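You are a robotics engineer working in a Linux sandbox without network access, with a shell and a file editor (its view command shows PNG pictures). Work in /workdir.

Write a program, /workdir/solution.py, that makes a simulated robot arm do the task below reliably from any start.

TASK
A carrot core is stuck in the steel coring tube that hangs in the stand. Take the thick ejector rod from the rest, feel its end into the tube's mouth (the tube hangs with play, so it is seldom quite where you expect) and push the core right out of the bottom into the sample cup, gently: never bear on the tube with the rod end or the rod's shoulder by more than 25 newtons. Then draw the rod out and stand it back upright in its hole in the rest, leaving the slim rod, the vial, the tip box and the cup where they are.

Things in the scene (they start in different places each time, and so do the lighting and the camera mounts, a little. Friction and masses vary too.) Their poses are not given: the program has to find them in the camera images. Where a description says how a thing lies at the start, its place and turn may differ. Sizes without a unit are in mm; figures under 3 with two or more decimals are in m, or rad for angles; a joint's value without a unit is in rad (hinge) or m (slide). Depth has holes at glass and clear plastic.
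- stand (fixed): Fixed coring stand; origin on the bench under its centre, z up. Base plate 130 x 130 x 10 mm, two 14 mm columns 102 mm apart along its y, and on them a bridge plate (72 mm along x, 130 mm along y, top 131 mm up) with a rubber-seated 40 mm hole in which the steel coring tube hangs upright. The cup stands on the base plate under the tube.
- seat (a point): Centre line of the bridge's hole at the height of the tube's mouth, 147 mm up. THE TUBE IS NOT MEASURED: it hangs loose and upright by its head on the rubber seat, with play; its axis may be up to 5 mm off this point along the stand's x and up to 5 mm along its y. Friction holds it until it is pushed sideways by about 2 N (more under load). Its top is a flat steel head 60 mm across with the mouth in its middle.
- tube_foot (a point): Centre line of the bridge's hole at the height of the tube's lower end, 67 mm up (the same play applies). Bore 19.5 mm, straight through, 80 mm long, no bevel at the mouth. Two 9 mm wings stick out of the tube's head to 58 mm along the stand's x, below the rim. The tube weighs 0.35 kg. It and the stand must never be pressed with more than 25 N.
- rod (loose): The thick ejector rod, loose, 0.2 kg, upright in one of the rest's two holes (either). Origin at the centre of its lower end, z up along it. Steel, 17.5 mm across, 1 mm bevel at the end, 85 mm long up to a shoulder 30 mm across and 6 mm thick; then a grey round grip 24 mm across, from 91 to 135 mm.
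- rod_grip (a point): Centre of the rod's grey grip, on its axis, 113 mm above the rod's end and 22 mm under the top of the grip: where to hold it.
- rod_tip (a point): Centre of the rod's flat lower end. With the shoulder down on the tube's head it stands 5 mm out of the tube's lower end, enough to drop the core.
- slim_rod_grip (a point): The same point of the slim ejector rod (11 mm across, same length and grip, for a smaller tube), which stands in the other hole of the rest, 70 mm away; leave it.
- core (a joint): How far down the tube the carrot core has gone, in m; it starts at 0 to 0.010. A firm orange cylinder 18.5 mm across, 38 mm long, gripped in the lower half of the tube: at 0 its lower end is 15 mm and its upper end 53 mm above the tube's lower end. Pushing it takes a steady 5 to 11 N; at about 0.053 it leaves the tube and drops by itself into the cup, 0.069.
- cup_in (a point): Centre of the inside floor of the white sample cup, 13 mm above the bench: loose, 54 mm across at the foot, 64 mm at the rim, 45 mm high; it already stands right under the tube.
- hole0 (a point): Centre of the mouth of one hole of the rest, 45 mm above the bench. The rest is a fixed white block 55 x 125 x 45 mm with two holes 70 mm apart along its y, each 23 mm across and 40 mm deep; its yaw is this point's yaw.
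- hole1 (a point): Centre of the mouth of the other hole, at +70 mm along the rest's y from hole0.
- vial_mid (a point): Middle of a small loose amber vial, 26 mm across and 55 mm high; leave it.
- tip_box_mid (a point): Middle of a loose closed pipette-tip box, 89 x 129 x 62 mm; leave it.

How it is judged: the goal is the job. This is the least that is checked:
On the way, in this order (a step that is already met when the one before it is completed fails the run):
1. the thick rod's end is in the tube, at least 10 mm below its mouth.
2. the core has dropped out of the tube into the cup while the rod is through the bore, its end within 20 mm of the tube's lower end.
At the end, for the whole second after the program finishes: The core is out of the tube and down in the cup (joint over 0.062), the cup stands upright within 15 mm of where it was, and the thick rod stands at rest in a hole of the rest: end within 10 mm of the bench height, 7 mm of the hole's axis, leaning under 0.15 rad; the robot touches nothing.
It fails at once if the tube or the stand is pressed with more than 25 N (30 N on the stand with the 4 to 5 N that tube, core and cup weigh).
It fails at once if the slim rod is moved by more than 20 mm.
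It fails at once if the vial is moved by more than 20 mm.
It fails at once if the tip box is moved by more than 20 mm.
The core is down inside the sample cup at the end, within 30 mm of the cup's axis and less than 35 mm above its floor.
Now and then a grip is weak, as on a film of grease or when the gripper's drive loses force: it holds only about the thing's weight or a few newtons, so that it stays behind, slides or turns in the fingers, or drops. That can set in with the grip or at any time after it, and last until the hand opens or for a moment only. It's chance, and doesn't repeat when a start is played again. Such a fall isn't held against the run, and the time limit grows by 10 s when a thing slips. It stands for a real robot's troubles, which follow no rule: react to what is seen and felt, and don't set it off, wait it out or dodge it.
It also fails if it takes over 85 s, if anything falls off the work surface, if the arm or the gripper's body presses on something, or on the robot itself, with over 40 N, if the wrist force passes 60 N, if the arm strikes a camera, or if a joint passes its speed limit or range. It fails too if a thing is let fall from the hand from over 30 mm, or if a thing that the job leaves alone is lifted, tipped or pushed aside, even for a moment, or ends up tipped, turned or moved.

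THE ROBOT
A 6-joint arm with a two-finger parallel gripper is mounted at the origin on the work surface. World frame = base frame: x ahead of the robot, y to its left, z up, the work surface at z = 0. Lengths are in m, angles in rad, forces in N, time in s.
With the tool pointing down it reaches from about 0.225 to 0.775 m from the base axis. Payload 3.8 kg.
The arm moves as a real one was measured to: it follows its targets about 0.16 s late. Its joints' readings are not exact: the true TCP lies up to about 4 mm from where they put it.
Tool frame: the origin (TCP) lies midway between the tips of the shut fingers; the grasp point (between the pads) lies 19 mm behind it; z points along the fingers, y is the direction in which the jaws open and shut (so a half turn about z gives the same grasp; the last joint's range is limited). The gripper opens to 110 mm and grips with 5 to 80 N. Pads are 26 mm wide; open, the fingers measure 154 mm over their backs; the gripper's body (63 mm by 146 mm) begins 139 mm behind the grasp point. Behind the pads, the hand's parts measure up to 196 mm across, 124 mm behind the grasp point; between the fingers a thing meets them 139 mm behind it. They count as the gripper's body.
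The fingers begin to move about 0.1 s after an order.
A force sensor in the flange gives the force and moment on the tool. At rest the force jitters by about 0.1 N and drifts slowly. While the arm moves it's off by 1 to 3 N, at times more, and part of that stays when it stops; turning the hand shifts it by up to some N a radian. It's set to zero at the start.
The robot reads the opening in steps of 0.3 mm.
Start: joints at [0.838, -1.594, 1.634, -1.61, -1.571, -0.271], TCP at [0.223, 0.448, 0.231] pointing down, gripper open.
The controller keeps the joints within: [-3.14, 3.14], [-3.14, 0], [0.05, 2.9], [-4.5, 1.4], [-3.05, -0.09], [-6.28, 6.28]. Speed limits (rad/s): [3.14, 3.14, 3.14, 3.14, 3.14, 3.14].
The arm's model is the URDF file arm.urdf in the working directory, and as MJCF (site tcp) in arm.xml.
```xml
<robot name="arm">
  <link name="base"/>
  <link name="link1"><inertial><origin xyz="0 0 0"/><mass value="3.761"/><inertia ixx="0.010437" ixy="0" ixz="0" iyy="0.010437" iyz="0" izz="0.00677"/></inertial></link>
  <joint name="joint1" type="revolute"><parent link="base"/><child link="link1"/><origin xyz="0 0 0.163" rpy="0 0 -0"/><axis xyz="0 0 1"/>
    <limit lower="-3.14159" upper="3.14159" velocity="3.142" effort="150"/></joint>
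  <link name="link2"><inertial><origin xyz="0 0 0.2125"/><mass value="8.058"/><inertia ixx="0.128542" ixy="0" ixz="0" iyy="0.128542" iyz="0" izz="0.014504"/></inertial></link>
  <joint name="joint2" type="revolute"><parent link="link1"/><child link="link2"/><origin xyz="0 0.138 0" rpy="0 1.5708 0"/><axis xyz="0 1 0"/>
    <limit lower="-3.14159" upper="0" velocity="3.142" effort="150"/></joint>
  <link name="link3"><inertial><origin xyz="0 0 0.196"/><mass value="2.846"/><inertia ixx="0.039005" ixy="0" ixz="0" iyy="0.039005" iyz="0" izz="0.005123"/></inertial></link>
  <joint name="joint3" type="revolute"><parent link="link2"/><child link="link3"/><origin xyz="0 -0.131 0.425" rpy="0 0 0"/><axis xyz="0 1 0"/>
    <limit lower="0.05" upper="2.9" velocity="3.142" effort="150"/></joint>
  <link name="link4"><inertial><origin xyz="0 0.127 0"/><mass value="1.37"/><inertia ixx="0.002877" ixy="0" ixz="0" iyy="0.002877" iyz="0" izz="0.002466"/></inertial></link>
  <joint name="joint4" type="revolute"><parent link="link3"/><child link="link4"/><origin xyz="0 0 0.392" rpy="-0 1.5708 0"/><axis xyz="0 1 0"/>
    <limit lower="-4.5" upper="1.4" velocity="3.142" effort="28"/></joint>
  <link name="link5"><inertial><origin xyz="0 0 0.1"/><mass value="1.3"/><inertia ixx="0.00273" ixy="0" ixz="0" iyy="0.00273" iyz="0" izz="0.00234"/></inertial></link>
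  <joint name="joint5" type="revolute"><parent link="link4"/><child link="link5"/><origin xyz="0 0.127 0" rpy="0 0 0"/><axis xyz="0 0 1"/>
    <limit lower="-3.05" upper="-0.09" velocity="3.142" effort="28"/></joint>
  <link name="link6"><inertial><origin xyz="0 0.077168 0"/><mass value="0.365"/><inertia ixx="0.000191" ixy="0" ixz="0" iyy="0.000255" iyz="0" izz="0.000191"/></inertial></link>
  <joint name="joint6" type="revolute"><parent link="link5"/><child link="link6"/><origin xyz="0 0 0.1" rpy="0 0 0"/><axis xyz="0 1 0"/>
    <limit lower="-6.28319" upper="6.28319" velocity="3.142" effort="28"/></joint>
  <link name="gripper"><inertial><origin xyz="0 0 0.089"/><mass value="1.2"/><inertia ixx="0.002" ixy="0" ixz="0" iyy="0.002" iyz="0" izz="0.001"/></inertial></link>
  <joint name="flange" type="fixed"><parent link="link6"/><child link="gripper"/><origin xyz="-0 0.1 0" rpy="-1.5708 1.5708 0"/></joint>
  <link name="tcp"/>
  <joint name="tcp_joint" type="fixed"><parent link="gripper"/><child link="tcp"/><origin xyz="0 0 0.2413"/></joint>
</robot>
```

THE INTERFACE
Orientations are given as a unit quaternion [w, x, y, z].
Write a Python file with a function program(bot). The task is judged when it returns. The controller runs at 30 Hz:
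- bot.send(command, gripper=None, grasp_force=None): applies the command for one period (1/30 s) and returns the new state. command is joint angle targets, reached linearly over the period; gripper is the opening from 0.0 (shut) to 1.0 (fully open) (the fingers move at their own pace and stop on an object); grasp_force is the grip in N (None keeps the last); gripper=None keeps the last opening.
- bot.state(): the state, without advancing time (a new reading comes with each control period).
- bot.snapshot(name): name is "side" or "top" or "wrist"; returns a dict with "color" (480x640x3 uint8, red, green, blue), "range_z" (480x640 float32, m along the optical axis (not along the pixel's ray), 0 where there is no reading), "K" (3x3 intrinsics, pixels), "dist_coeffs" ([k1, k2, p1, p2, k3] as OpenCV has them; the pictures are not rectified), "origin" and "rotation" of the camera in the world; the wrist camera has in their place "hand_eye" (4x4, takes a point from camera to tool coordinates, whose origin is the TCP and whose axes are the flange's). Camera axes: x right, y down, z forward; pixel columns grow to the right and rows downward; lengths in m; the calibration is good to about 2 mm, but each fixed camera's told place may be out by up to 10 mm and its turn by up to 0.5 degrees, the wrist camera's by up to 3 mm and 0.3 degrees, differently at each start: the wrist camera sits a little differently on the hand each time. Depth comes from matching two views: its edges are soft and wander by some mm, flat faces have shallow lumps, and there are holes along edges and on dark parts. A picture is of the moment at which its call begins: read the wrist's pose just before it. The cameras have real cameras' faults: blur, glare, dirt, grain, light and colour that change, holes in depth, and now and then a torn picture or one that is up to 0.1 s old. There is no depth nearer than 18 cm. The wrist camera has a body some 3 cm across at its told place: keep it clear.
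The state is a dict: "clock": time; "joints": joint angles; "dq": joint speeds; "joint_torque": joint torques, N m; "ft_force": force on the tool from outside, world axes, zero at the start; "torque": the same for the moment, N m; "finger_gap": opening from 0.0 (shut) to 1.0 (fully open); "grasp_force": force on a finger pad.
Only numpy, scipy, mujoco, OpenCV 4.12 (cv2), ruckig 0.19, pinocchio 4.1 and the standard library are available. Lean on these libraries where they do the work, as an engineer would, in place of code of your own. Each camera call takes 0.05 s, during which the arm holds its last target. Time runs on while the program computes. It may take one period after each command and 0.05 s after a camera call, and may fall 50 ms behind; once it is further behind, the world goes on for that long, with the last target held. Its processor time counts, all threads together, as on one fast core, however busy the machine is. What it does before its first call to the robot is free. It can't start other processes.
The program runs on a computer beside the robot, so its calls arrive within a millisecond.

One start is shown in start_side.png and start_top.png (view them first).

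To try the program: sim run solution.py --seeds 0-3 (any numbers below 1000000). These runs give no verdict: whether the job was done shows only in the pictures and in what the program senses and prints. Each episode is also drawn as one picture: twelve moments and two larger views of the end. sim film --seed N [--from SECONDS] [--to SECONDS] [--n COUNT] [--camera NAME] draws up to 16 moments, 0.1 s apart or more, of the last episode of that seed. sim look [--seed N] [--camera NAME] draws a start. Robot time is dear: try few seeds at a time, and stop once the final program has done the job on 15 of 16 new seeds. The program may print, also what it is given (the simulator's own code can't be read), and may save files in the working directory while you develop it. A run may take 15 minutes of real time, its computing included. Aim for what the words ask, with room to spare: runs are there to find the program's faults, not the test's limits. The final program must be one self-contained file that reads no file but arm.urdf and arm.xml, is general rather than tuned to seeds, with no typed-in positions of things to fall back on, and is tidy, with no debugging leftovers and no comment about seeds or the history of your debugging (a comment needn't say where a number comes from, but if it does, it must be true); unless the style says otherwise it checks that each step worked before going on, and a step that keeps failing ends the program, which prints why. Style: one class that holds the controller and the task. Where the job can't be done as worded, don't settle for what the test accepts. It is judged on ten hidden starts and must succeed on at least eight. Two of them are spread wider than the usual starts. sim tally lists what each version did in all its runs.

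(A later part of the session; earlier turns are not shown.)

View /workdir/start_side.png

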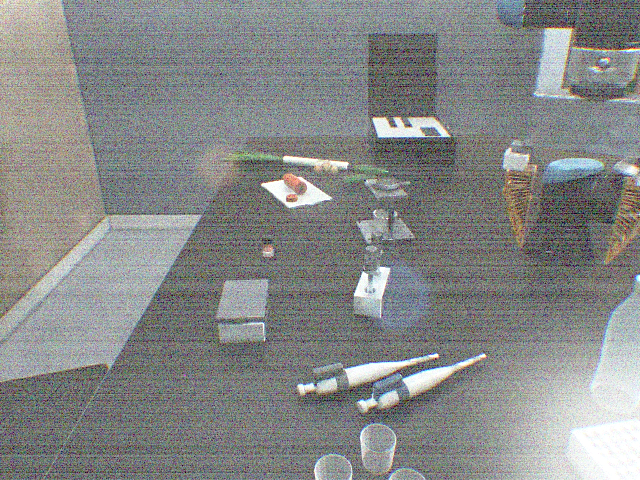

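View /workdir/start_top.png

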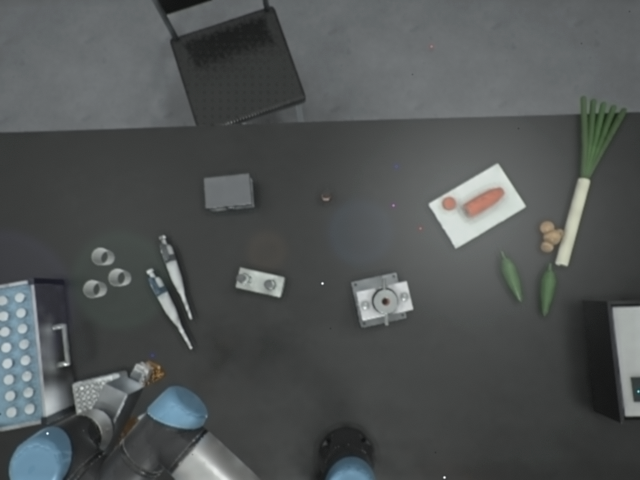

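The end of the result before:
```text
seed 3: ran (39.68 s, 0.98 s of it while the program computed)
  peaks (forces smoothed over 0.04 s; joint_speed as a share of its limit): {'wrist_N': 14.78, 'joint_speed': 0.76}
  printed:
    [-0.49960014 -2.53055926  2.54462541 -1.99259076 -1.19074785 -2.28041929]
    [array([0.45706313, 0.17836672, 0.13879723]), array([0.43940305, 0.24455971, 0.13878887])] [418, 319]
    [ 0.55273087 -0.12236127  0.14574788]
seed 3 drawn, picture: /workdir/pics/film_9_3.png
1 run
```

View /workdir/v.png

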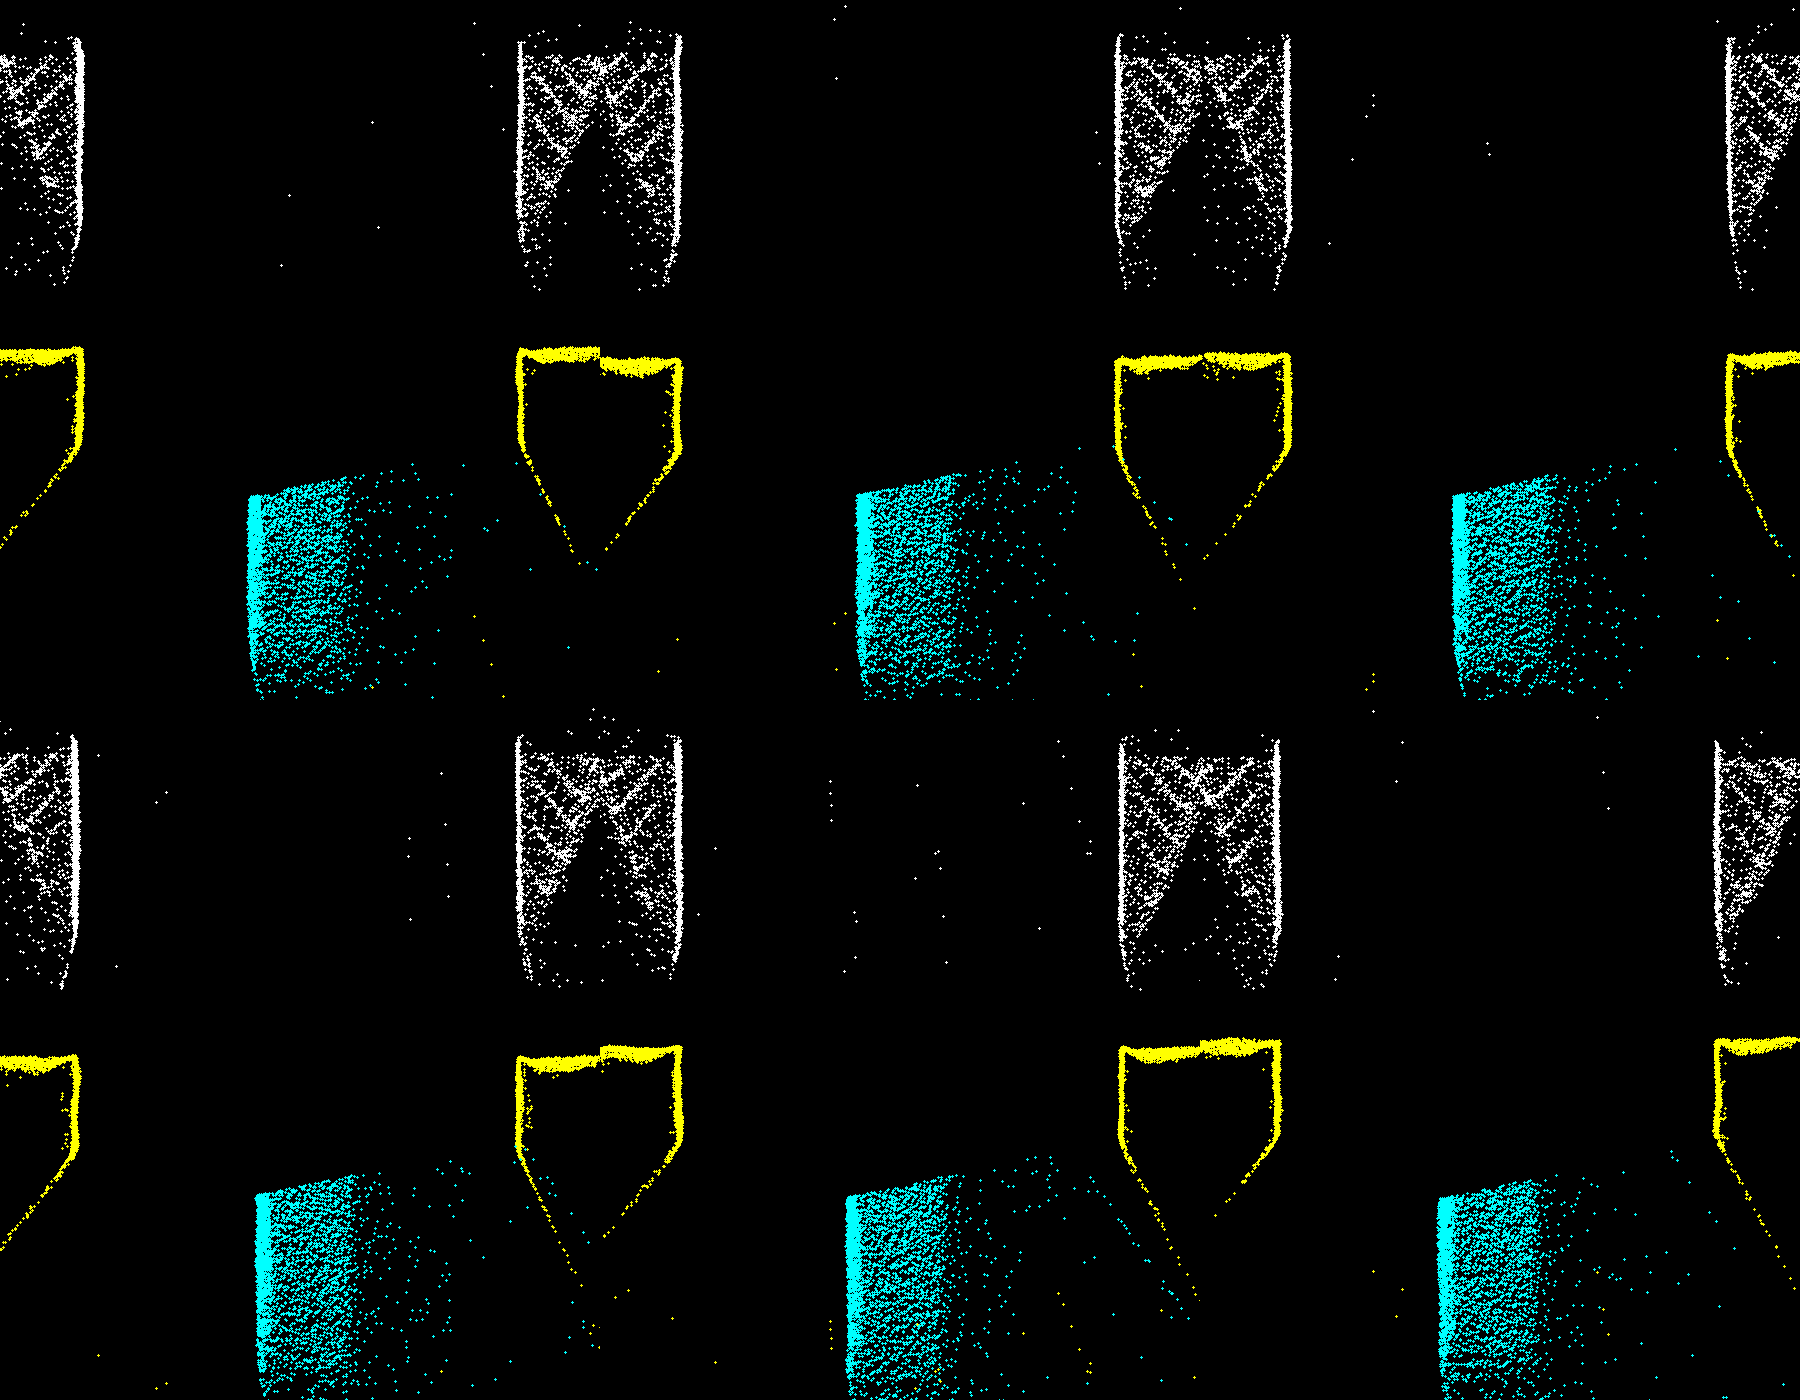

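```bash
cd /workdir; python - <<'E'
from util import *
np.set_printoptions(precision=2,suppress=True,linewidth=160)
for f in sorted(glob.glob('data/s0*')):
    s=pickle.load(open(f,'rb'))['wrist'][0];P=cloud(s,s['hand_eye']).reshape(-1,3);P=P[(P[:,2]<-.008)&(P[:,2]>-.04)]*1e3
    o=[]
    for sg in(1,-1):
        Q=P[(sg*P[:,1]>45)&(sg*P[:,1]<62)&(abs(P[:,0])<7)];y=np.median(Q[:,1]);Q2=P[(sg*(P[:,1]-y)>2)&(sg*(P[:,1]-y)<8)&(P[:,2]<-.025)]
        o+=[y,np.percentile(Q2[:,0],20)]
    print(np.array(o),(o[0]+o[2])/2,o[0]-o[2])
sh,L,x,t=pickle.load(open(sorted(glob.glob('data/c2*'))[-1],'rb'))
ims=[np.vstack([sh[n][0]['color'][:400,:,::-1],hcol(cloud(sh[n][0],sh[n][0]['T']),-.02,.18 if n in('obl','pre','held0') else .35)[:400]]) for n in('obl','pre','held0','held2','stand','after')]
cv2.imwrite('v.png',np.vstack([np.hstack(ims[:3]),np.hstack(ims[3:])]))
for i in range(150,len(L),5):
    l=L[i];print('%.2f'%l[2]['clock'],l[0]*1e3,(l[1]-l[0])*1e3,l[2]['ft_force'],l[2]['torque'],'%.1f %.1f'%(l[2]['finger_gap']*110,l[2]['grasp_force']))
E
```

View /workdir/v.png

View /workdir/pics/film_9_3.png

```text
[ 55.02 -12.07 -54.97 -12.01] 0.0238599470198686 109.99185860596785
[ 54.26  -9.63 -55.73  -9.66] -0.7349575430075141 109.99203512947219
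[ 57.22 -10.64 -53.03 -10.66] 2.0950706627612554 110.25650840695414
[ 54.73  -9.69 -56.07 -10.08] -0.6673920593204379 110.80020425436072
[ 55.36 -12.01 -55.27 -12.47] 0.044783397786314794 110.62808790609324
[ 54.46 -14.17 -55.78 -14.04] -0.6606639334573359 110.24806124330094
6.07 [457.06 178.37 169.6 ] [ 0.85 -2.7   0.41] [-1.67  0.62 -0.19] [ 0.11  0.05 -0.01] 54.9 0.0
6.23 [457.06 178.37 155.53] [ 0.22 -0.33 12.09] [-1.96  0.11  0.9 ] [ 0.02  0.04 -0.01] 54.9 0.0
6.40 [457.06 178.37 130.63] [ 0.29 -0.01 21.21] [-0.79  1.03 -0.36] [ 0.02  0.02 -0.01] 54.9 0.0
6.57 [457.06 178.37 106.45] [ 0.25  0.03 21.81] [-1.31  0.9   0.38] [ 0.02  0.02 -0.01] 54.9 0.0
6.73 [457.06 178.37  97.81] [-0.04 -0.01  8.92] [-0.89  0.75 -0.99] [ 0.02  0.02 -0.01] 54.9 0.0
6.90 [457.06 178.37  97.8 ] [-0.09 -0.01  1.27] [-1.31  0.25 -0.79] [ 0.01  0.02 -0.02] 54.9 0.0
7.07 [457.06 178.37  97.8 ] [-0.02 -0.    0.16] [-1.6   0.09  0.16] [ 0.02  0.02 -0.01] 54.9 0.0
7.33 [457.06 178.37  97.8 ] [-0.  0. -0.] [-1.58  0.17 -0.05] [ 0.01  0.02 -0.01] 41.0 0.0
7.50 [457.06 178.37  97.8 ] [-0.02 -0.    0.  ] [-1.6   0.14  0.34] [-0.02  0.14 -0.02] 20.6 60.0
7.67 [457.06 178.37  97.8 ] [-0.03 -0.   -0.01] [-1.74  0.32  0.24] [-0.03  0.13 -0.01] 19.0 60.0
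7.83 [457.06 178.37  97.8 ] [-0.02 -0.01  0.  ] [-1.71  0.18  0.06] [-0.02  0.13 -0.02] 19.0 60.0
8.00 [457.06 178.37  97.8 ] [-0.02 -0.01 -0.01] [-1.64  0.24  0.36] [-0.02  0.13 -0.01] 19.0 60.0
8.17 [457.06 178.37  97.8 ] [-0.02 -0.01 -0.01] [-1.65  0.28  0.04] [-0.03  0.13 -0.01] 19.0 60.0
8.43 [457.06 178.37 103.53] [-0.2  -0.02 -5.43] [-1.33  0.07 -2.49] [ 0.01  0.03 -0.01] 19.0 60.0
8.60 [457.06 178.37 119.95] [ -0.25  -0.03 -13.82] [-1.07  0.56 -2.8 ] [ 0.02  0.01 -0.01] 19.0 60.0
8.77 [457.06 178.37 136.62] [ -0.07  -0.01 -15.23] [-1.55  0.72 -2.75] [ 0.02  0.02 -0.01] 19.0 60.0
8.93 [457.06 178.37 147.55] [  0.03   0.   -10.1 ] [-0.84  0.09 -2.05] [ 0.03  0.02 -0.01] 19.0 60.0
9.10 [457.06 178.37 147.8 ] [ 0.05  0.01 -1.77] [-0.91  0.63 -2.16] [ 0.02  0.02 -0.02] 19.0 60.0
9.27 [457.06 178.37 147.8 ] [-0.09 -0.01 -0.37] [-1.61  0.38 -2.51] [ 0.02  0.02 -0.01] 19.0 60.0
9.53 [457.06 178.37 150.96] [-0.18 -0.02 -3.22] [-1.67  0.43 -2.53] [ 0.01  0.03 -0.01] 19.0 60.0
9.70 [457.06 178.37 176.65] [ -0.36  -0.04 -21.97] [-1.77 -0.01 -3.89] [ 0.01  0.02 -0.01] 19.0 60.0
9.87 [457.06 178.37 222.71] [ -0.    -0.   -39.72] [-1.32  0.65 -3.36] [ 0.02  0.02 -0.01] 19.0 60.0
10.03 [457.06 178.37 258.28] [  0.64   0.07 -32.6 ] [-1.7   1.35 -2.49] [ 0.03  0.01 -0.02] 19.0 60.0
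10.20 [457.06 178.37 267.76] [  0.52   0.05 -11.22] [-1.67  0.31 -0.81] [ 0.02  0.03 -0.02] 19.0 60.0
10.37 [457.06 178.37 267.8 ] [ 0.1   0.01 -1.73] [-1.98  0.58 -2.61] [ 0.02  0.03 -0.01] 19.0 60.0
10.53 [457.06 178.37 267.8 ] [-0.06 -0.   -0.37] [-1.45  0.49 -2.41] [ 0.02  0.02 -0.02] 19.0 60.0
10.85 [458.94 172.59 267.8 ] [-1.82  5.32 -0.17] [-1.31  1.1  -2.79] [ 0.13  0.06 -0.  ] 19.0 60.0
11.02 [468.58 142.86 267.8 ] [-8.19 25.13 -0.13] [-1.73  1.95 -2.1 ] [ 0.31  0.11 -0.01] 19.0 60.0
11.18 [485.4   90.97 267.8 ] [-14.18  44.88  -0.1 ] [-1.1   3.23 -2.6 ] [ 0.26  0.1  -0.01] 19.0 60.0
11.35 [503.39  35.48 267.8 ] [-15.48  50.35  -0.12] [-1.54  1.36 -1.91] [ 0.07  0.03 -0.01] 19.0 60.0
11.52 [521.39 -20.01 267.8 ] [-15.6   51.16  -0.06] [-1.3   1.2  -2.42] [ 0.03  0.01 -0.01] 19.0 60.0
11.68 [539.38 -75.5  267.8 ] [-15.66  51.32  -0.02] [-1.23  0.82 -2.52] [ 0.03  0.02 -0.01] 19.0 60.0
11.85 [ 557.27 -130.67  267.8 ] [-15.56  51.03   0.08] [-0.81  1.02 -3.35] [ 0.02  0.02 -0.01] 19.0 60.0
12.02 [ 570.86 -172.58  267.8 ] [-11.97  39.43   0.05] [-0.52 -0.71 -2.63] [-0.17 -0.05 -0.01] 19.0 60.0
12.18 [ 576.02 -188.5   267.8 ] [-5.3  17.14 -0.23] [-1.48 -1.48 -1.82] [-0.28 -0.09 -0.01] 19.0 60.0
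12.35 [ 576.22 -189.12  267.8 ] [-1.01  2.86 -0.35] [-0.98  0.05 -2.31] [-0.12 -0.03 -0.01] 19.0 60.0
12.52 [ 576.22 -189.12  267.8 ] [-0.21  0.38 -0.28] [-1.34  0.4  -2.42] [ 0.01  0.01 -0.01] 19.0 60.0
12.68 [ 576.22 -189.12  267.8 ] [-0.09  0.08 -0.22] [-1.41  0.59 -2.64] [ 0.03  0.01 -0.01] 19.0 60.0
13.08 [ 574.28 -183.61  266.14] [ 1.74 -5.04  1.31] [-1.34  0.05 -2.27] [-0.07 -0.01 -0.01] 19.0 60.0
13.25 [ 564.99 -157.21  258.21] [  7.74 -22.11   6.31] [-1.2  -1.52 -2.05] [-0.22 -0.07 -0.02] 19.0 60.0
13.42 [ 555.21 -129.39  249.86] [  8.67 -24.19   7.1 ] [-1.78 -0.23 -1.73] [ 0.05  0.02 -0.01] 19.0 60.0
13.58 [ 552.73 -122.37  247.75] [ 2.97 -8.12  2.45] [-2.1   1.14 -3.92] [ 0.26  0.1  -0.01] 19.0 60.0
13.75 [ 552.73 -122.36  247.75] [ 0.38 -1.06  0.3 ] [-1.67  0.02 -1.84] [ 0.08  0.04 -0.01] 19.0 60.0
13.92 [ 552.73 -122.36  247.75] [-0.03 -0.09 -0.12] [-1.26  0.24 -2.1 ] [ 0.02  0.02 -0.01] 19.0 60.0
14.08 [ 552.73 -122.36  247.75] [-0.08  0.03 -0.18] [-1.33  0.27 -2.22] [ 0.02  0.02 -0.01] 19.0 60.0
14.35 [ 552.73 -122.36  247.08] [-0.08  0.04  0.37] [-1.07 -0.24 -2.03] [ 0.03  0.02 -0.01] 19.0 60.0
14.52 [ 552.73 -122.36  246.25] [-0.09  0.04  0.54] [-1.41  0.1  -2.02] [ 0.02  0.01 -0.01] 19.0 60.0
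14.68 [ 552.73 -122.36  245.41] [-0.08  0.05  0.57] [-1.58  0.4  -2.15] [ 0.02  0.01 -0.02] 19.0 60.0
14.85 [ 552.73 -122.36  244.58] [-0.08  0.04  0.57] [-1.79  0.26 -1.99] [ 0.02  0.02 -0.01] 19.0 60.0
15.02 [ 552.73 -122.36  243.75] [-0.09  0.04  0.56] [-1.74  0.03 -2.27] [ 0.02  0.02 -0.01] 19.0 60.0
15.18 [ 552.73 -122.36  242.91] [-0.09  0.04  0.57] [-1.39  0.35 -1.95] [ 0.02  0.02 -0.01] 19.0 60.0
15.35 [ 552.73 -122.36  242.08] [-0.09  0.04  0.57] [-1.36  0.29 -2.16] [ 0.01  0.02 -0.01] 19.0 60.0
15.52 [ 552.73 -122.36  241.25] [-0.09  0.05  0.56] [-1.05  0.24 -2.05] [ 0.02  0.01 -0.01] 19.0 60.0
15.68 [ 552.73 -122.36  240.41] [-0.09  0.05  0.57] [-1.12  0.27 -2.04] [ 0.02  0.02 -0.01] 19.0 60.0
15.85 [ 552.73 -122.36  239.58] [-0.09  0.04  0.57] [-1.12  0.34 -1.88] [ 0.02  0.02 -0.  ] 19.0 60.0
16.02 [ 552.73 -122.36  238.75] [-0.09  0.05  0.57] [-1.26 -0.03 -1.95] [ 0.02  0.   -0.01] 19.0 60.0
16.18 [ 552.73 -122.36  237.91] [-0.09  0.05  0.57] [-1.03 -0.17 -1.98] [ 0.02  0.01 -0.01] 19.0 60.0
16.35 [ 552.73 -122.36  237.08] [-0.09  0.05  0.57] [-1.03  0.34 -1.98] [ 0.02  0.02 -0.01] 19.0 60.0
16.52 [ 552.73 -122.36  236.25] [-0.09  0.05  0.57] [-1.49  0.29 -2.01] [ 0.02  0.01 -0.01] 19.0 60.0
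16.68 [ 552.73 -122.36  234.75] [-0.08  0.04  1.22] [-1.33  0.12 -2.04] [ 0.02  0.02 -0.02] 19.0 60.0
16.85 [ 552.73 -122.36  232.25] [-0.08  0.03  1.97] [-1.37  0.31 -2.32] [ 0.02  0.02 -0.02] 19.0 60.0
17.02 [ 552.73 -122.36  229.75] [-0.09  0.05  2.08] [-1.22  0.63 -1.62] [ 0.02  0.02 -0.01] 19.0 60.0
17.18 [ 552.73 -122.36  227.25] [-0.09  0.05  2.09] [-0.84  0.82 -2.12] [ 0.03  0.01 -0.01] 19.0 60.0
17.35 [ 552.73 -122.36  224.75] [-0.09  0.05  2.09] [-1.02  0.42 -1.85] [ 0.02  0.02 -0.01] 19.0 60.0
17.52 [ 552.73 -122.36  222.25] [-0.09  0.04  2.09] [-1.19  0.67 -2.33] [ 0.03  0.01 -0.  ] 19.0 60.0
17.68 [ 552.73 -122.36  219.75] [-0.09  0.05  2.09] [-0.97  0.43 -1.52] [ 0.02  0.01 -0.01] 19.0 60.0
17.85 [ 552.73 -122.36  217.25] [-0.09  0.05  2.1 ] [-1.28  1.   -1.68] [0.03 0.02 0.  ] 19.0 60.0
18.02 [ 552.73 -122.36  214.75] [-0.09  0.05  2.09] [-1.44 -0.01 -1.84] [ 0.02  0.01 -0.01] 19.0 60.0
18.18 [ 552.73 -122.36  212.25] [-0.1   0.05  2.09] [-0.85 -0.26 -2.04] [ 0.02  0.01 -0.  ] 19.0 60.0
18.35 [ 552.73 -122.36  209.75] [-0.09  0.04  2.1 ] [-0.95  0.58 -1.61] [ 0.01  0.01 -0.01] 19.0 60.0
18.52 [ 552.73 -122.36  207.25] [-0.09  0.05  2.09] [-0.9  -0.14 -1.66] [ 0.02  0.01 -0.  ] 19.0 60.0
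18.68 [ 552.73 -122.36  204.75] [-0.09  0.05  2.09] [-1.2   0.62 -2.22] [ 0.03  0.02 -0.01] 19.0 60.0
18.85 [ 552.73 -122.36  202.25] [-0.05 -0.    2.2 ] [-1.52  0.29 -0.31] [ 0.01  0.12 -0.01] 19.0 60.0
19.02 [ 552.73 -122.36  199.75] [-0.05 -0.    2.24] [-1.61  0.63 -0.24] [ 0.    0.13 -0.01] 19.0 60.0
19.18 [ 552.73 -122.36  197.25] [-0.05  0.    2.25] [-1.83 -0.14 -0.19] [ 0.01  0.13 -0.02] 19.0 60.0
19.35 [ 552.73 -122.36  194.75] [-0.05 -0.    2.25] [-1.88  0.15  0.03] [ 0.01  0.14 -0.01] 19.0 60.0
19.52 [ 552.73 -122.36  192.25] [-0.05  0.01  2.24] [-1.39  0.1  -0.26] [ 0.01  0.13 -0.01] 19.0 60.0
19.68 [ 552.73 -122.36  189.75] [-0.05  0.    2.24] [-1.3   0.56  0.19] [ 0.02  0.13 -0.  ] 19.0 60.0
19.85 [ 552.73 -122.36  187.25] [-0.05  0.    2.25] [-1.17  0.06 -0.27] [ 0.01  0.14 -0.01] 19.0 60.0
20.02 [ 552.73 -122.36  184.75] [-0.06  0.    2.24] [-1.48  0.82  0.02] [ 0.02  0.14 -0.01] 19.0 60.0
20.18 [ 552.73 -122.36  182.25] [-0.05  0.01  2.25] [-1.61 -0.14 -0.41] [ 0.01  0.14 -0.01] 19.0 60.0
20.35 [ 552.73 -122.36  179.75] [-0.05  0.01  2.24] [-2.31  0.66 -0.51] [ 0.02  0.14 -0.01] 19.0 60.0
20.52 [ 552.73 -122.36  177.25] [-0.05  0.    2.25] [-1.76  0.36 -0.25] [ 0.02  0.14 -0.01] 19.0 60.0
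20.68 [ 552.73 -122.36  174.75] [-0.06  0.    2.25] [-1.63  0.11 -0.31] [ 0.01  0.14 -0.01] 19.0 60.0
20.85 [ 552.73 -122.36  172.25] [-0.06  0.    2.24] [-1.57  0.19 -0.14] [ 0.02  0.15 -0.01] 19.0 60.0
21.02 [ 552.73 -122.36  169.75] [-0.06  0.01  2.24] [-1.79  0.81 -0.79] [ 0.02  0.14 -0.01] 19.0 60.0
21.18 [ 552.73 -122.36  167.25] [-0.06  0.01  2.24] [-1.43  0.58 -0.42] [ 0.02  0.15 -0.02] 19.0 60.0
21.35 [ 552.73 -122.36  164.75] [-0.06  0.    2.24] [-1.74  0.38 -0.42] [ 0.01  0.14 -0.  ] 19.0 60.0
21.52 [ 552.73 -122.36  163.91] [-0.06  0.02  0.98] [-0.97  0.75 -0.32] [ 0.02  0.11 -0.01] 19.0 60.0
21.68 [ 552.73 -122.36  163.08] [-0.07  0.02  0.73] [-1.43  0.35 -0.58] [ 0.02  0.11 -0.01] 19.0 60.0
21.85 [ 552.73 -122.36  162.25] [-0.07  0.04  0.67] [-0.99  0.37 -0.7 ] [ 0.03  0.06 -0.01] 19.0 60.0
22.02 [ 552.73 -122.36  161.41] [-0.08  0.05  0.63] [-1.29  0.67 -1.61] [ 0.04  0.03 -0.01] 19.0 60.0
22.18 [ 552.73 -122.36  160.58] [-0.09  0.06  0.6 ] [-1.11  0.43 -1.62] [ 0.04 -0.03 -0.01] 19.0 60.0
22.35 [ 552.73 -122.36  159.75] [-0.09  0.05  0.59] [-1.28  0.64 -1.56] [ 0.04 -0.04 -0.01] 19.0 60.0
22.52 [ 552.73 -122.36  158.91] [-0.09  0.06  0.58] [-0.98  0.3  -1.85] [ 0.03 -0.03 -0.01] 19.0 60.0
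22.68 [ 552.73 -122.36  158.08] [-0.09  0.06  0.58] [-1.27  0.29 -1.64] [ 0.03 -0.03 -0.01] 19.0 60.0
22.85 [ 552.73 -122.36  157.25] [-0.1   0.06  0.58] [-0.92  0.71 -1.72] [ 0.04 -0.04 -0.  ] 19.0 60.0
23.02 [ 552.73 -122.36  156.41] [-0.09  0.06  0.58] [-0.56  0.3  -2.09] [ 0.02 -0.04 -0.01] 19.0 60.0
23.18 [ 552.73 -122.36  155.58] [-0.1   0.06  0.58] [-0.81  0.51 -1.33] [ 0.03 -0.03 -0.  ] 19.0 60.0
23.35 [ 552.73 -122.36  154.75] [-0.09  0.07  0.58] [-0.81  0.37 -1.97] [ 0.03 -0.03 -0.  ] 19.0 60.0
23.52 [ 552.73 -122.36  153.91] [-0.04  0.02  0.68] [-1.3   0.54  1.41] [ 0.08  0.16 -0.01] 19.0 60.0
23.68 [ 552.73 -122.36  153.08] [ 0.16 -0.1   1.16] [-1.96  0.66  4.79] [ 0.07  0.39 -0.01] 19.0 60.0
23.85 [ 552.73 -122.36  152.25] [ 0.16 -0.16  1.2 ] [-2.32  0.51  5.03] [-0.02  0.34 -0.  ] 19.0 60.0
24.02 [ 552.73 -122.36  151.41] [ 0.17 -0.17  1.2 ] [-1.85  0.47  5.18] [-0.05  0.34 -0.01] 19.0 60.0
24.18 [ 552.73 -122.36  150.58] [ 0.18 -0.17  1.2 ] [-2.26  0.39  4.81] [-0.07  0.32 -0.01] 19.0 60.0
24.35 [ 552.73 -122.36  149.75] [ 0.19 -0.19  1.27] [-2.54  0.71  6.75] [-0.01  0.54 -0.01] 19.0 60.9
24.52 [ 552.73 -122.36  148.91] [ 0.29 -0.25  1.49] [-2.92  0.64  9.63] [ 0.02  0.66 -0.01] 19.0 62.2
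24.68 [ 552.73 -122.36  148.08] [ 0.39 -0.31  1.73] [-3.54  0.57 12.18] [ 0.06  0.81 -0.02] 19.0 63.6
24.85 [ 552.73 -122.36  148.75] [ 0.49 -0.37  0.54] [-4.07  0.79 14.95] [ 0.08  0.97 -0.01] 18.7 64.9
25.12 [ 552.73 -122.36  149.8 ] [ 0.24 -0.14  0.08] [-0.82  0.39  1.92] [-0.09 -0.18 -0.01] 19.0 63.7
25.28 [ 552.73 -122.36  158.59] [-0.05  0.03 -7.72] [-1.01  0.74 -3.27] [ 0.02  0.   -0.02] 19.0 61.5
25.45 [ 552.73 -122.36  175.23] [ -0.15   0.08 -14.4 ] [-1.25  0.7  -2.27] [ 0.02  0.02 -0.01] 19.0 61.2
25.62 [ 552.73 -122.36  191.9 ] [ -0.03   0.02 -15.32] [-0.88  0.06 -2.55] [ 0.02  0.01 -0.  ] 19.0 61.2
25.78 [ 552.73 -122.36  208.57] [ -0.01   0.01 -15.43] [-1.17  0.61 -1.99] [ 0.03  0.01 -0.01] 19.0 61.2
25.95 [ 552.73 -122.36  225.23] [ -0.     0.01 -15.44] [-0.94  0.06 -3.33] [ 0.03  0.01 -0.01] 19.0 61.2
26.12 [ 552.73 -122.36  241.9 ] [  0.01  -0.   -15.45] [-1.36  1.04 -2.73] [ 0.02  0.02 -0.01] 19.0 61.2
26.28 [ 552.73 -122.36  258.57] [  0.01  -0.   -15.44] [-0.91  0.73 -2.67] [ 0.02  0.01 -0.01] 19.0 61.2
26.45 [ 552.73 -122.36  269.72] [  0.05  -0.03 -10.3 ] [-0.78  0.9  -2.26] [ 0.03  0.03 -0.01] 19.0 61.2
26.62 [ 553.11 -123.64  270.  ] [-0.33  1.21 -1.84] [-0.96  0.48 -1.89] [ 0.04  0.02 -0.  ] 19.0 61.2
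26.78 [ 558.79 -142.7   270.  ] [-4.83 16.23 -0.31] [-1.18  2.36 -2.41] [ 0.27  0.09 -0.01] 19.0 61.2
26.95 [ 568.16 -174.17  270.  ] [-7.84 26.92 -0.02] [-1.08  1.4  -2.83] [ 0.13  0.04 -0.01] 19.0 61.2
27.12 [ 572.32 -188.14  270.  ] [-4.03 13.88 -0.18] [-0.72 -0.62 -2.19] [-0.2  -0.06 -0.02] 19.0 61.2
27.28 [ 572.43 -188.49  270.  ] [-0.76  2.25 -0.33] [-1.54  0.35 -2.56] [-0.09 -0.02 -0.02] 19.0 61.2
27.45 [ 572.43 -188.49  270.  ] [-0.17  0.31 -0.27] [-1.63  0.69 -2.54] [ 0.01  0.01 -0.01] 19.0 61.2
27.72 [ 571.48 -185.48  270.  ] [ 0.85 -2.77 -0.22] [-1.33  0.08 -2.26] [-0.01 -0.   -0.01] 19.0 61.2
27.88 [ 563.77 -160.96  270.  ] [  6.4  -20.69  -0.36] [-0.61 -0.94 -2.3 ] [-0.25 -0.08 -0.01] 19.0 61.2
28.05 [ 548.37 -111.97  270.  ] [ 13.37 -42.01  -0.32] [-0.89 -1.39 -2.18] [-0.26 -0.07 -0.01] 19.0 61.2
28.22 [530.87 -56.33 270.  ] [ 16.17 -49.31  -0.05] [-0.74 -0.28 -3.14] [-0.04 -0.01 -0.01] 19.0 61.2
28.38 [513.37  -0.68 270.  ] [ 16.69 -50.21   0.05] [-1.59  0.19 -1.3 ] [ 0.02  0.   -0.  ] 19.0 61.2
28.55 [495.87  54.96 270.  ] [ 16.79 -50.32   0.01] [-0.81  0.36 -2.82] [ 0.02  0.01 -0.01] 19.0 61.2
28.72 [478.39 110.56 270.  ] [ 16.82 -50.33  -0.06] [-1.22  0.69 -2.96] [ 0.02  0.02 -0.01] 19.0 61.2
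28.88 [463.95 156.46 270.  ] [ 14.12 -41.81  -0.03] [-0.86  1.96 -2.8 ] [ 0.18  0.05 -0.01] 19.0 61.2
29.05 [457.55 176.8  270.  ] [  6.98 -20.73  -0.08] [-1.73  1.8  -2.55] [ 0.31  0.11 -0.01] 19.0 61.2
29.22 [457.06 178.37 269.95] [ 1.28 -3.99 -0.07] [-1.34  0.8  -2.41] [ 0.2   0.08 -0.01] 19.0 61.2
29.38 [457.06 178.37 259.9 ] [ 0.17 -0.5   8.84] [-1.31  0.43 -0.86] [ 0.04  0.03 -0.01] 19.0 61.2
29.55 [457.06 178.37 223.7 ] [ 0.35 -0.03 30.6 ] [-1.87  0.37 -0.47] [ 0.01  0.02 -0.01] 19.0 61.2
29.72 [457.06 178.37 177.84] [ 0.64  0.06 39.81] [-1.56  0.49 -1.62] [ 0.02  0.01 -0.01] 19.0 61.2
29.88 [457.06 178.37 152.86] [ 0.25  0.02 23.87] [ 0.1  -0.38 -3.25] [ 0.    0.01 -0.01] 19.0 61.2
30.05 [457.06 178.37 150.  ] [-0.27 -0.03  5.08] [-0.95  0.39 -3.08] [ 0.01  0.03 -0.01] 19.0 61.2
30.22 [457.06 178.37 150.  ] [-0.18 -0.02  0.51] [-1.39  0.34 -2.05] [ 0.01  0.01 -0.02] 19.0 61.2
30.38 [457.06 178.37 149.67] [-0.14 -0.01  0.24] [-1.06  0.09 -2.11] [ 0.01  0.02 -0.01] 19.0 61.2
30.55 [457.06 178.37 148.83] [-0.12 -0.01  0.54] [-1.01 -0.17 -2.27] [ 0.02  0.02 -0.02] 19.0 61.2
30.72 [457.06 178.37 148.  ] [-0.12 -0.01  0.6 ] [-1.46  0.57 -1.79] [ 0.02  0.02 -0.01] 19.0 61.2
30.88 [457.06 178.37 147.17] [-0.13 -0.01  0.59] [-1.07  0.3  -1.68] [ 0.02  0.01 -0.01] 19.0 61.2
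31.05 [457.06 178.37 146.33] [-0.13 -0.01  0.6 ] [-1.07  0.35 -1.74] [ 0.01  0.02 -0.01] 19.0 61.2
31.22 [457.06 178.37 145.5 ] [-0.13 -0.01  0.6 ] [-1.38  0.62 -1.67] [ 0.01  0.01 -0.01] 19.0 61.2
31.38 [457.06 178.37 144.67] [-0.13 -0.01  0.6 ] [-0.88  0.69 -2.22] [ 0.01  0.02 -0.01] 19.0 61.2
31.55 [457.06 178.37 143.83] [-0.13 -0.01  0.6 ] [-0.95  0.82 -2.05] [ 0.02  0.02 -0.01] 19.0 61.2
31.72 [457.06 178.37 143.  ] [-0.13 -0.01  0.6 ] [-1.1   0.19 -2.  ] [ 0.01  0.01 -0.01] 19.0 61.2
31.88 [457.06 178.37 142.17] [-0.14 -0.01  0.59] [-1.25  0.55 -1.87] [ 0.01  0.02 -0.01] 19.0 61.2
32.05 [457.06 178.37 141.33] [-0.13 -0.01  0.6 ] [-1.06  0.64 -2.13] [ 0.02  0.02 -0.01] 19.0 61.2
32.22 [457.06 178.37 140.5 ] [-0.13 -0.01  0.6 ] [-1.22  0.39 -1.89] [ 0.02  0.01 -0.01] 19.0 61.2
32.38 [457.06 178.37 139.67] [-0.13 -0.01  0.6 ] [-1.39  0.3  -2.22] [ 0.01  0.01 -0.01] 19.0 61.2
32.55 [457.06 178.37 138.83] [-0.12 -0.01  0.6 ] [-1.44  0.17 -2.3 ] [ 0.01  0.03 -0.01] 19.0 61.2
32.72 [457.06 178.37 138.  ] [-0.12 -0.01  0.6 ] [-1.53  0.38 -1.92] [ 0.01  0.02 -0.01] 19.0 61.2
32.88 [457.06 178.37 137.17] [-0.13 -0.01  0.6 ] [-1.27  0.29 -2.05] [ 0.02  0.02 -0.01] 19.0 61.2
33.05 [457.06 178.37 136.33] [-0.13 -0.02  0.6 ] [-1.11  0.31 -1.75] [ 0.01  0.02 -0.01] 19.0 61.2
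33.22 [457.06 178.37 135.5 ] [-0.13 -0.01  0.6 ] [-1.61  0.44 -2.21] [ 0.01  0.02 -0.  ] 19.0 61.2
33.38 [457.06 178.37 133.67] [-0.12 -0.01  1.58] [-1.3   0.43 -1.81] [ 0.01  0.02 -0.01] 19.0 61.2
33.55 [457.06 178.37 130.33] [-0.11 -0.01  2.71] [-0.91  0.01 -1.55] [ 0.01  0.01 -0.01] 19.0 61.2
33.72 [457.06 178.37 127.  ] [-0.12 -0.01  2.87] [-1.    0.69 -1.85] [ 0.02  0.02 -0.01] 19.0 61.2
33.88 [457.06 178.37 123.67] [-0.13 -0.01  2.88] [-1.37  0.71 -2.2 ] [ 0.01  0.02 -0.01] 19.0 61.2
34.05 [457.06 178.37 120.33] [-0.13 -0.01  2.89] [-1.14  0.53 -1.82] [ 0.01  0.02 -0.02] 19.0 61.2
34.22 [457.06 178.37 117.  ] [-0.13 -0.01  2.88] [-0.93  0.43 -1.95] [ 0.02  0.02 -0.01] 19.0 61.2
34.38 [457.06 178.37 113.67] [-0.13 -0.02  2.88] [-1.44  0.56 -2.08] [ 0.01  0.02 -0.01] 19.0 61.2
34.55 [457.06 178.37 110.33] [-0.13 -0.02  2.89] [-0.58  0.25 -2.  ] [ 0.02  0.01 -0.01] 19.0 61.2
34.72 [457.06 178.37 107.  ] [-0.13 -0.01  2.89] [-0.95  0.43 -2.09] [ 0.02  0.02 -0.01] 19.0 61.2
34.88 [457.06 178.37 103.67] [-0.14 -0.02  2.88] [-1.18  0.5  -1.82] [ 0.02  0.01 -0.01] 19.0 61.2
35.05 [457.06 178.37 102.33] [-0.17 -0.02  1.21] [-1.61  0.72 -2.13] [ 0.01  0.02 -0.01] 19.0 61.2
35.22 [457.06 178.37 101.5 ] [-0.15 -0.01  0.67] [-1.07  0.44 -2.03] [ 0.01  0.02 -0.01] 19.0 61.2
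35.38 [457.06 178.37 100.67] [-0.14 -0.02  0.61] [-1.32  0.29 -1.74] [ 0.01  0.02 -0.01] 19.0 61.2
35.55 [457.06 178.37  99.83] [-0.14 -0.02  0.61] [-1.66  0.53 -1.52] [ 0.01  0.01 -0.01] 19.0 61.2
35.72 [457.06 178.37  99.  ] [-0.13 -0.01  0.61] [-0.92  0.25 -1.54] [ 0.02  0.01 -0.01] 19.0 61.2
35.88 [457.06 178.37  98.17] [-0.13 -0.02  0.61] [-0.99  0.59 -1.75] [ 0.02  0.02 -0.01] 19.0 61.2
36.05 [457.06 178.37  97.33] [-0.14 -0.02  0.6 ] [-1.02  0.18 -2.21] [ 0.01  0.02 -0.01] 19.0 61.2
36.22 [457.06 178.37  96.5 ] [-0.14 -0.02  0.61] [-1.37  0.47 -2.14] [ 0.01  0.02 -0.01] 19.0 61.2
36.38 [457.06 178.37  95.67] [-0.14 -0.01  0.61] [-1.09  0.64 -1.93] [ 0.02  0.02 -0.  ] 19.0 61.2
36.55 [457.06 178.37  94.83] [-0.14 -0.01  0.6 ] [-1.35  0.38 -2.01] [ 0.01  0.02 -0.01] 19.0 61.2
36.72 [457.06 178.37  94.  ] [-0.14 -0.01  0.6 ] [-1.29  0.55 -1.88] [ 0.02  0.02 -0.01] 19.0 61.2
36.88 [457.06 178.37  93.67] [ 0.01 -0.    0.36] [-2.15  0.01  3.56] [-0.05  0.41 -0.01] 19.0 61.4
37.05 [457.06 178.37  93.67] [-0.01  0.    0.05] [-1.07  0.36 -0.12] [ 0.01  0.02 -0.01] 52.1 0.0
37.22 [457.06 178.37  93.67] [ 0.   -0.    0.01] [-1.06  0.4   0.24] [ 0.01  0.02 -0.01] 54.9 0.0
37.38 [457.06 178.37  93.67] [-0.    0.01 -0.  ] [-1.29  0.54  0.11] [ 0.01  0.01 -0.01] 54.9 0.0
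37.55 [457.06 178.37  94.06] [-0.  -0.  -0.4] [-0.83 -0.08 -0.14] [ 0.01  0.01 -0.01] 54.9 0.0
37.72 [457.06 178.37 108.91] [ -0.18  -0.03 -12.92] [-1.4  -0.11 -0.92] [ 0.01  0.02 -0.01] 54.9 0.0
37.88 [457.06 178.37 144.39] [ -0.1   -0.01 -30.01] [-1.22  0.81 -1.63] [ 0.02  0.02 -0.01] 54.9 0.0
38.05 [457.06 178.37 170.19] [  0.46   0.05 -23.49] [-0.23  0.08  0.7 ] [ 0.02  0.01 -0.01] 54.9 0.0
38.22 [457.06 178.37 173.67] [ 0.45  0.05 -5.6 ] [-0.89  0.05  0.56] [ 0.01  0.02 -0.01] 54.9 0.0
```

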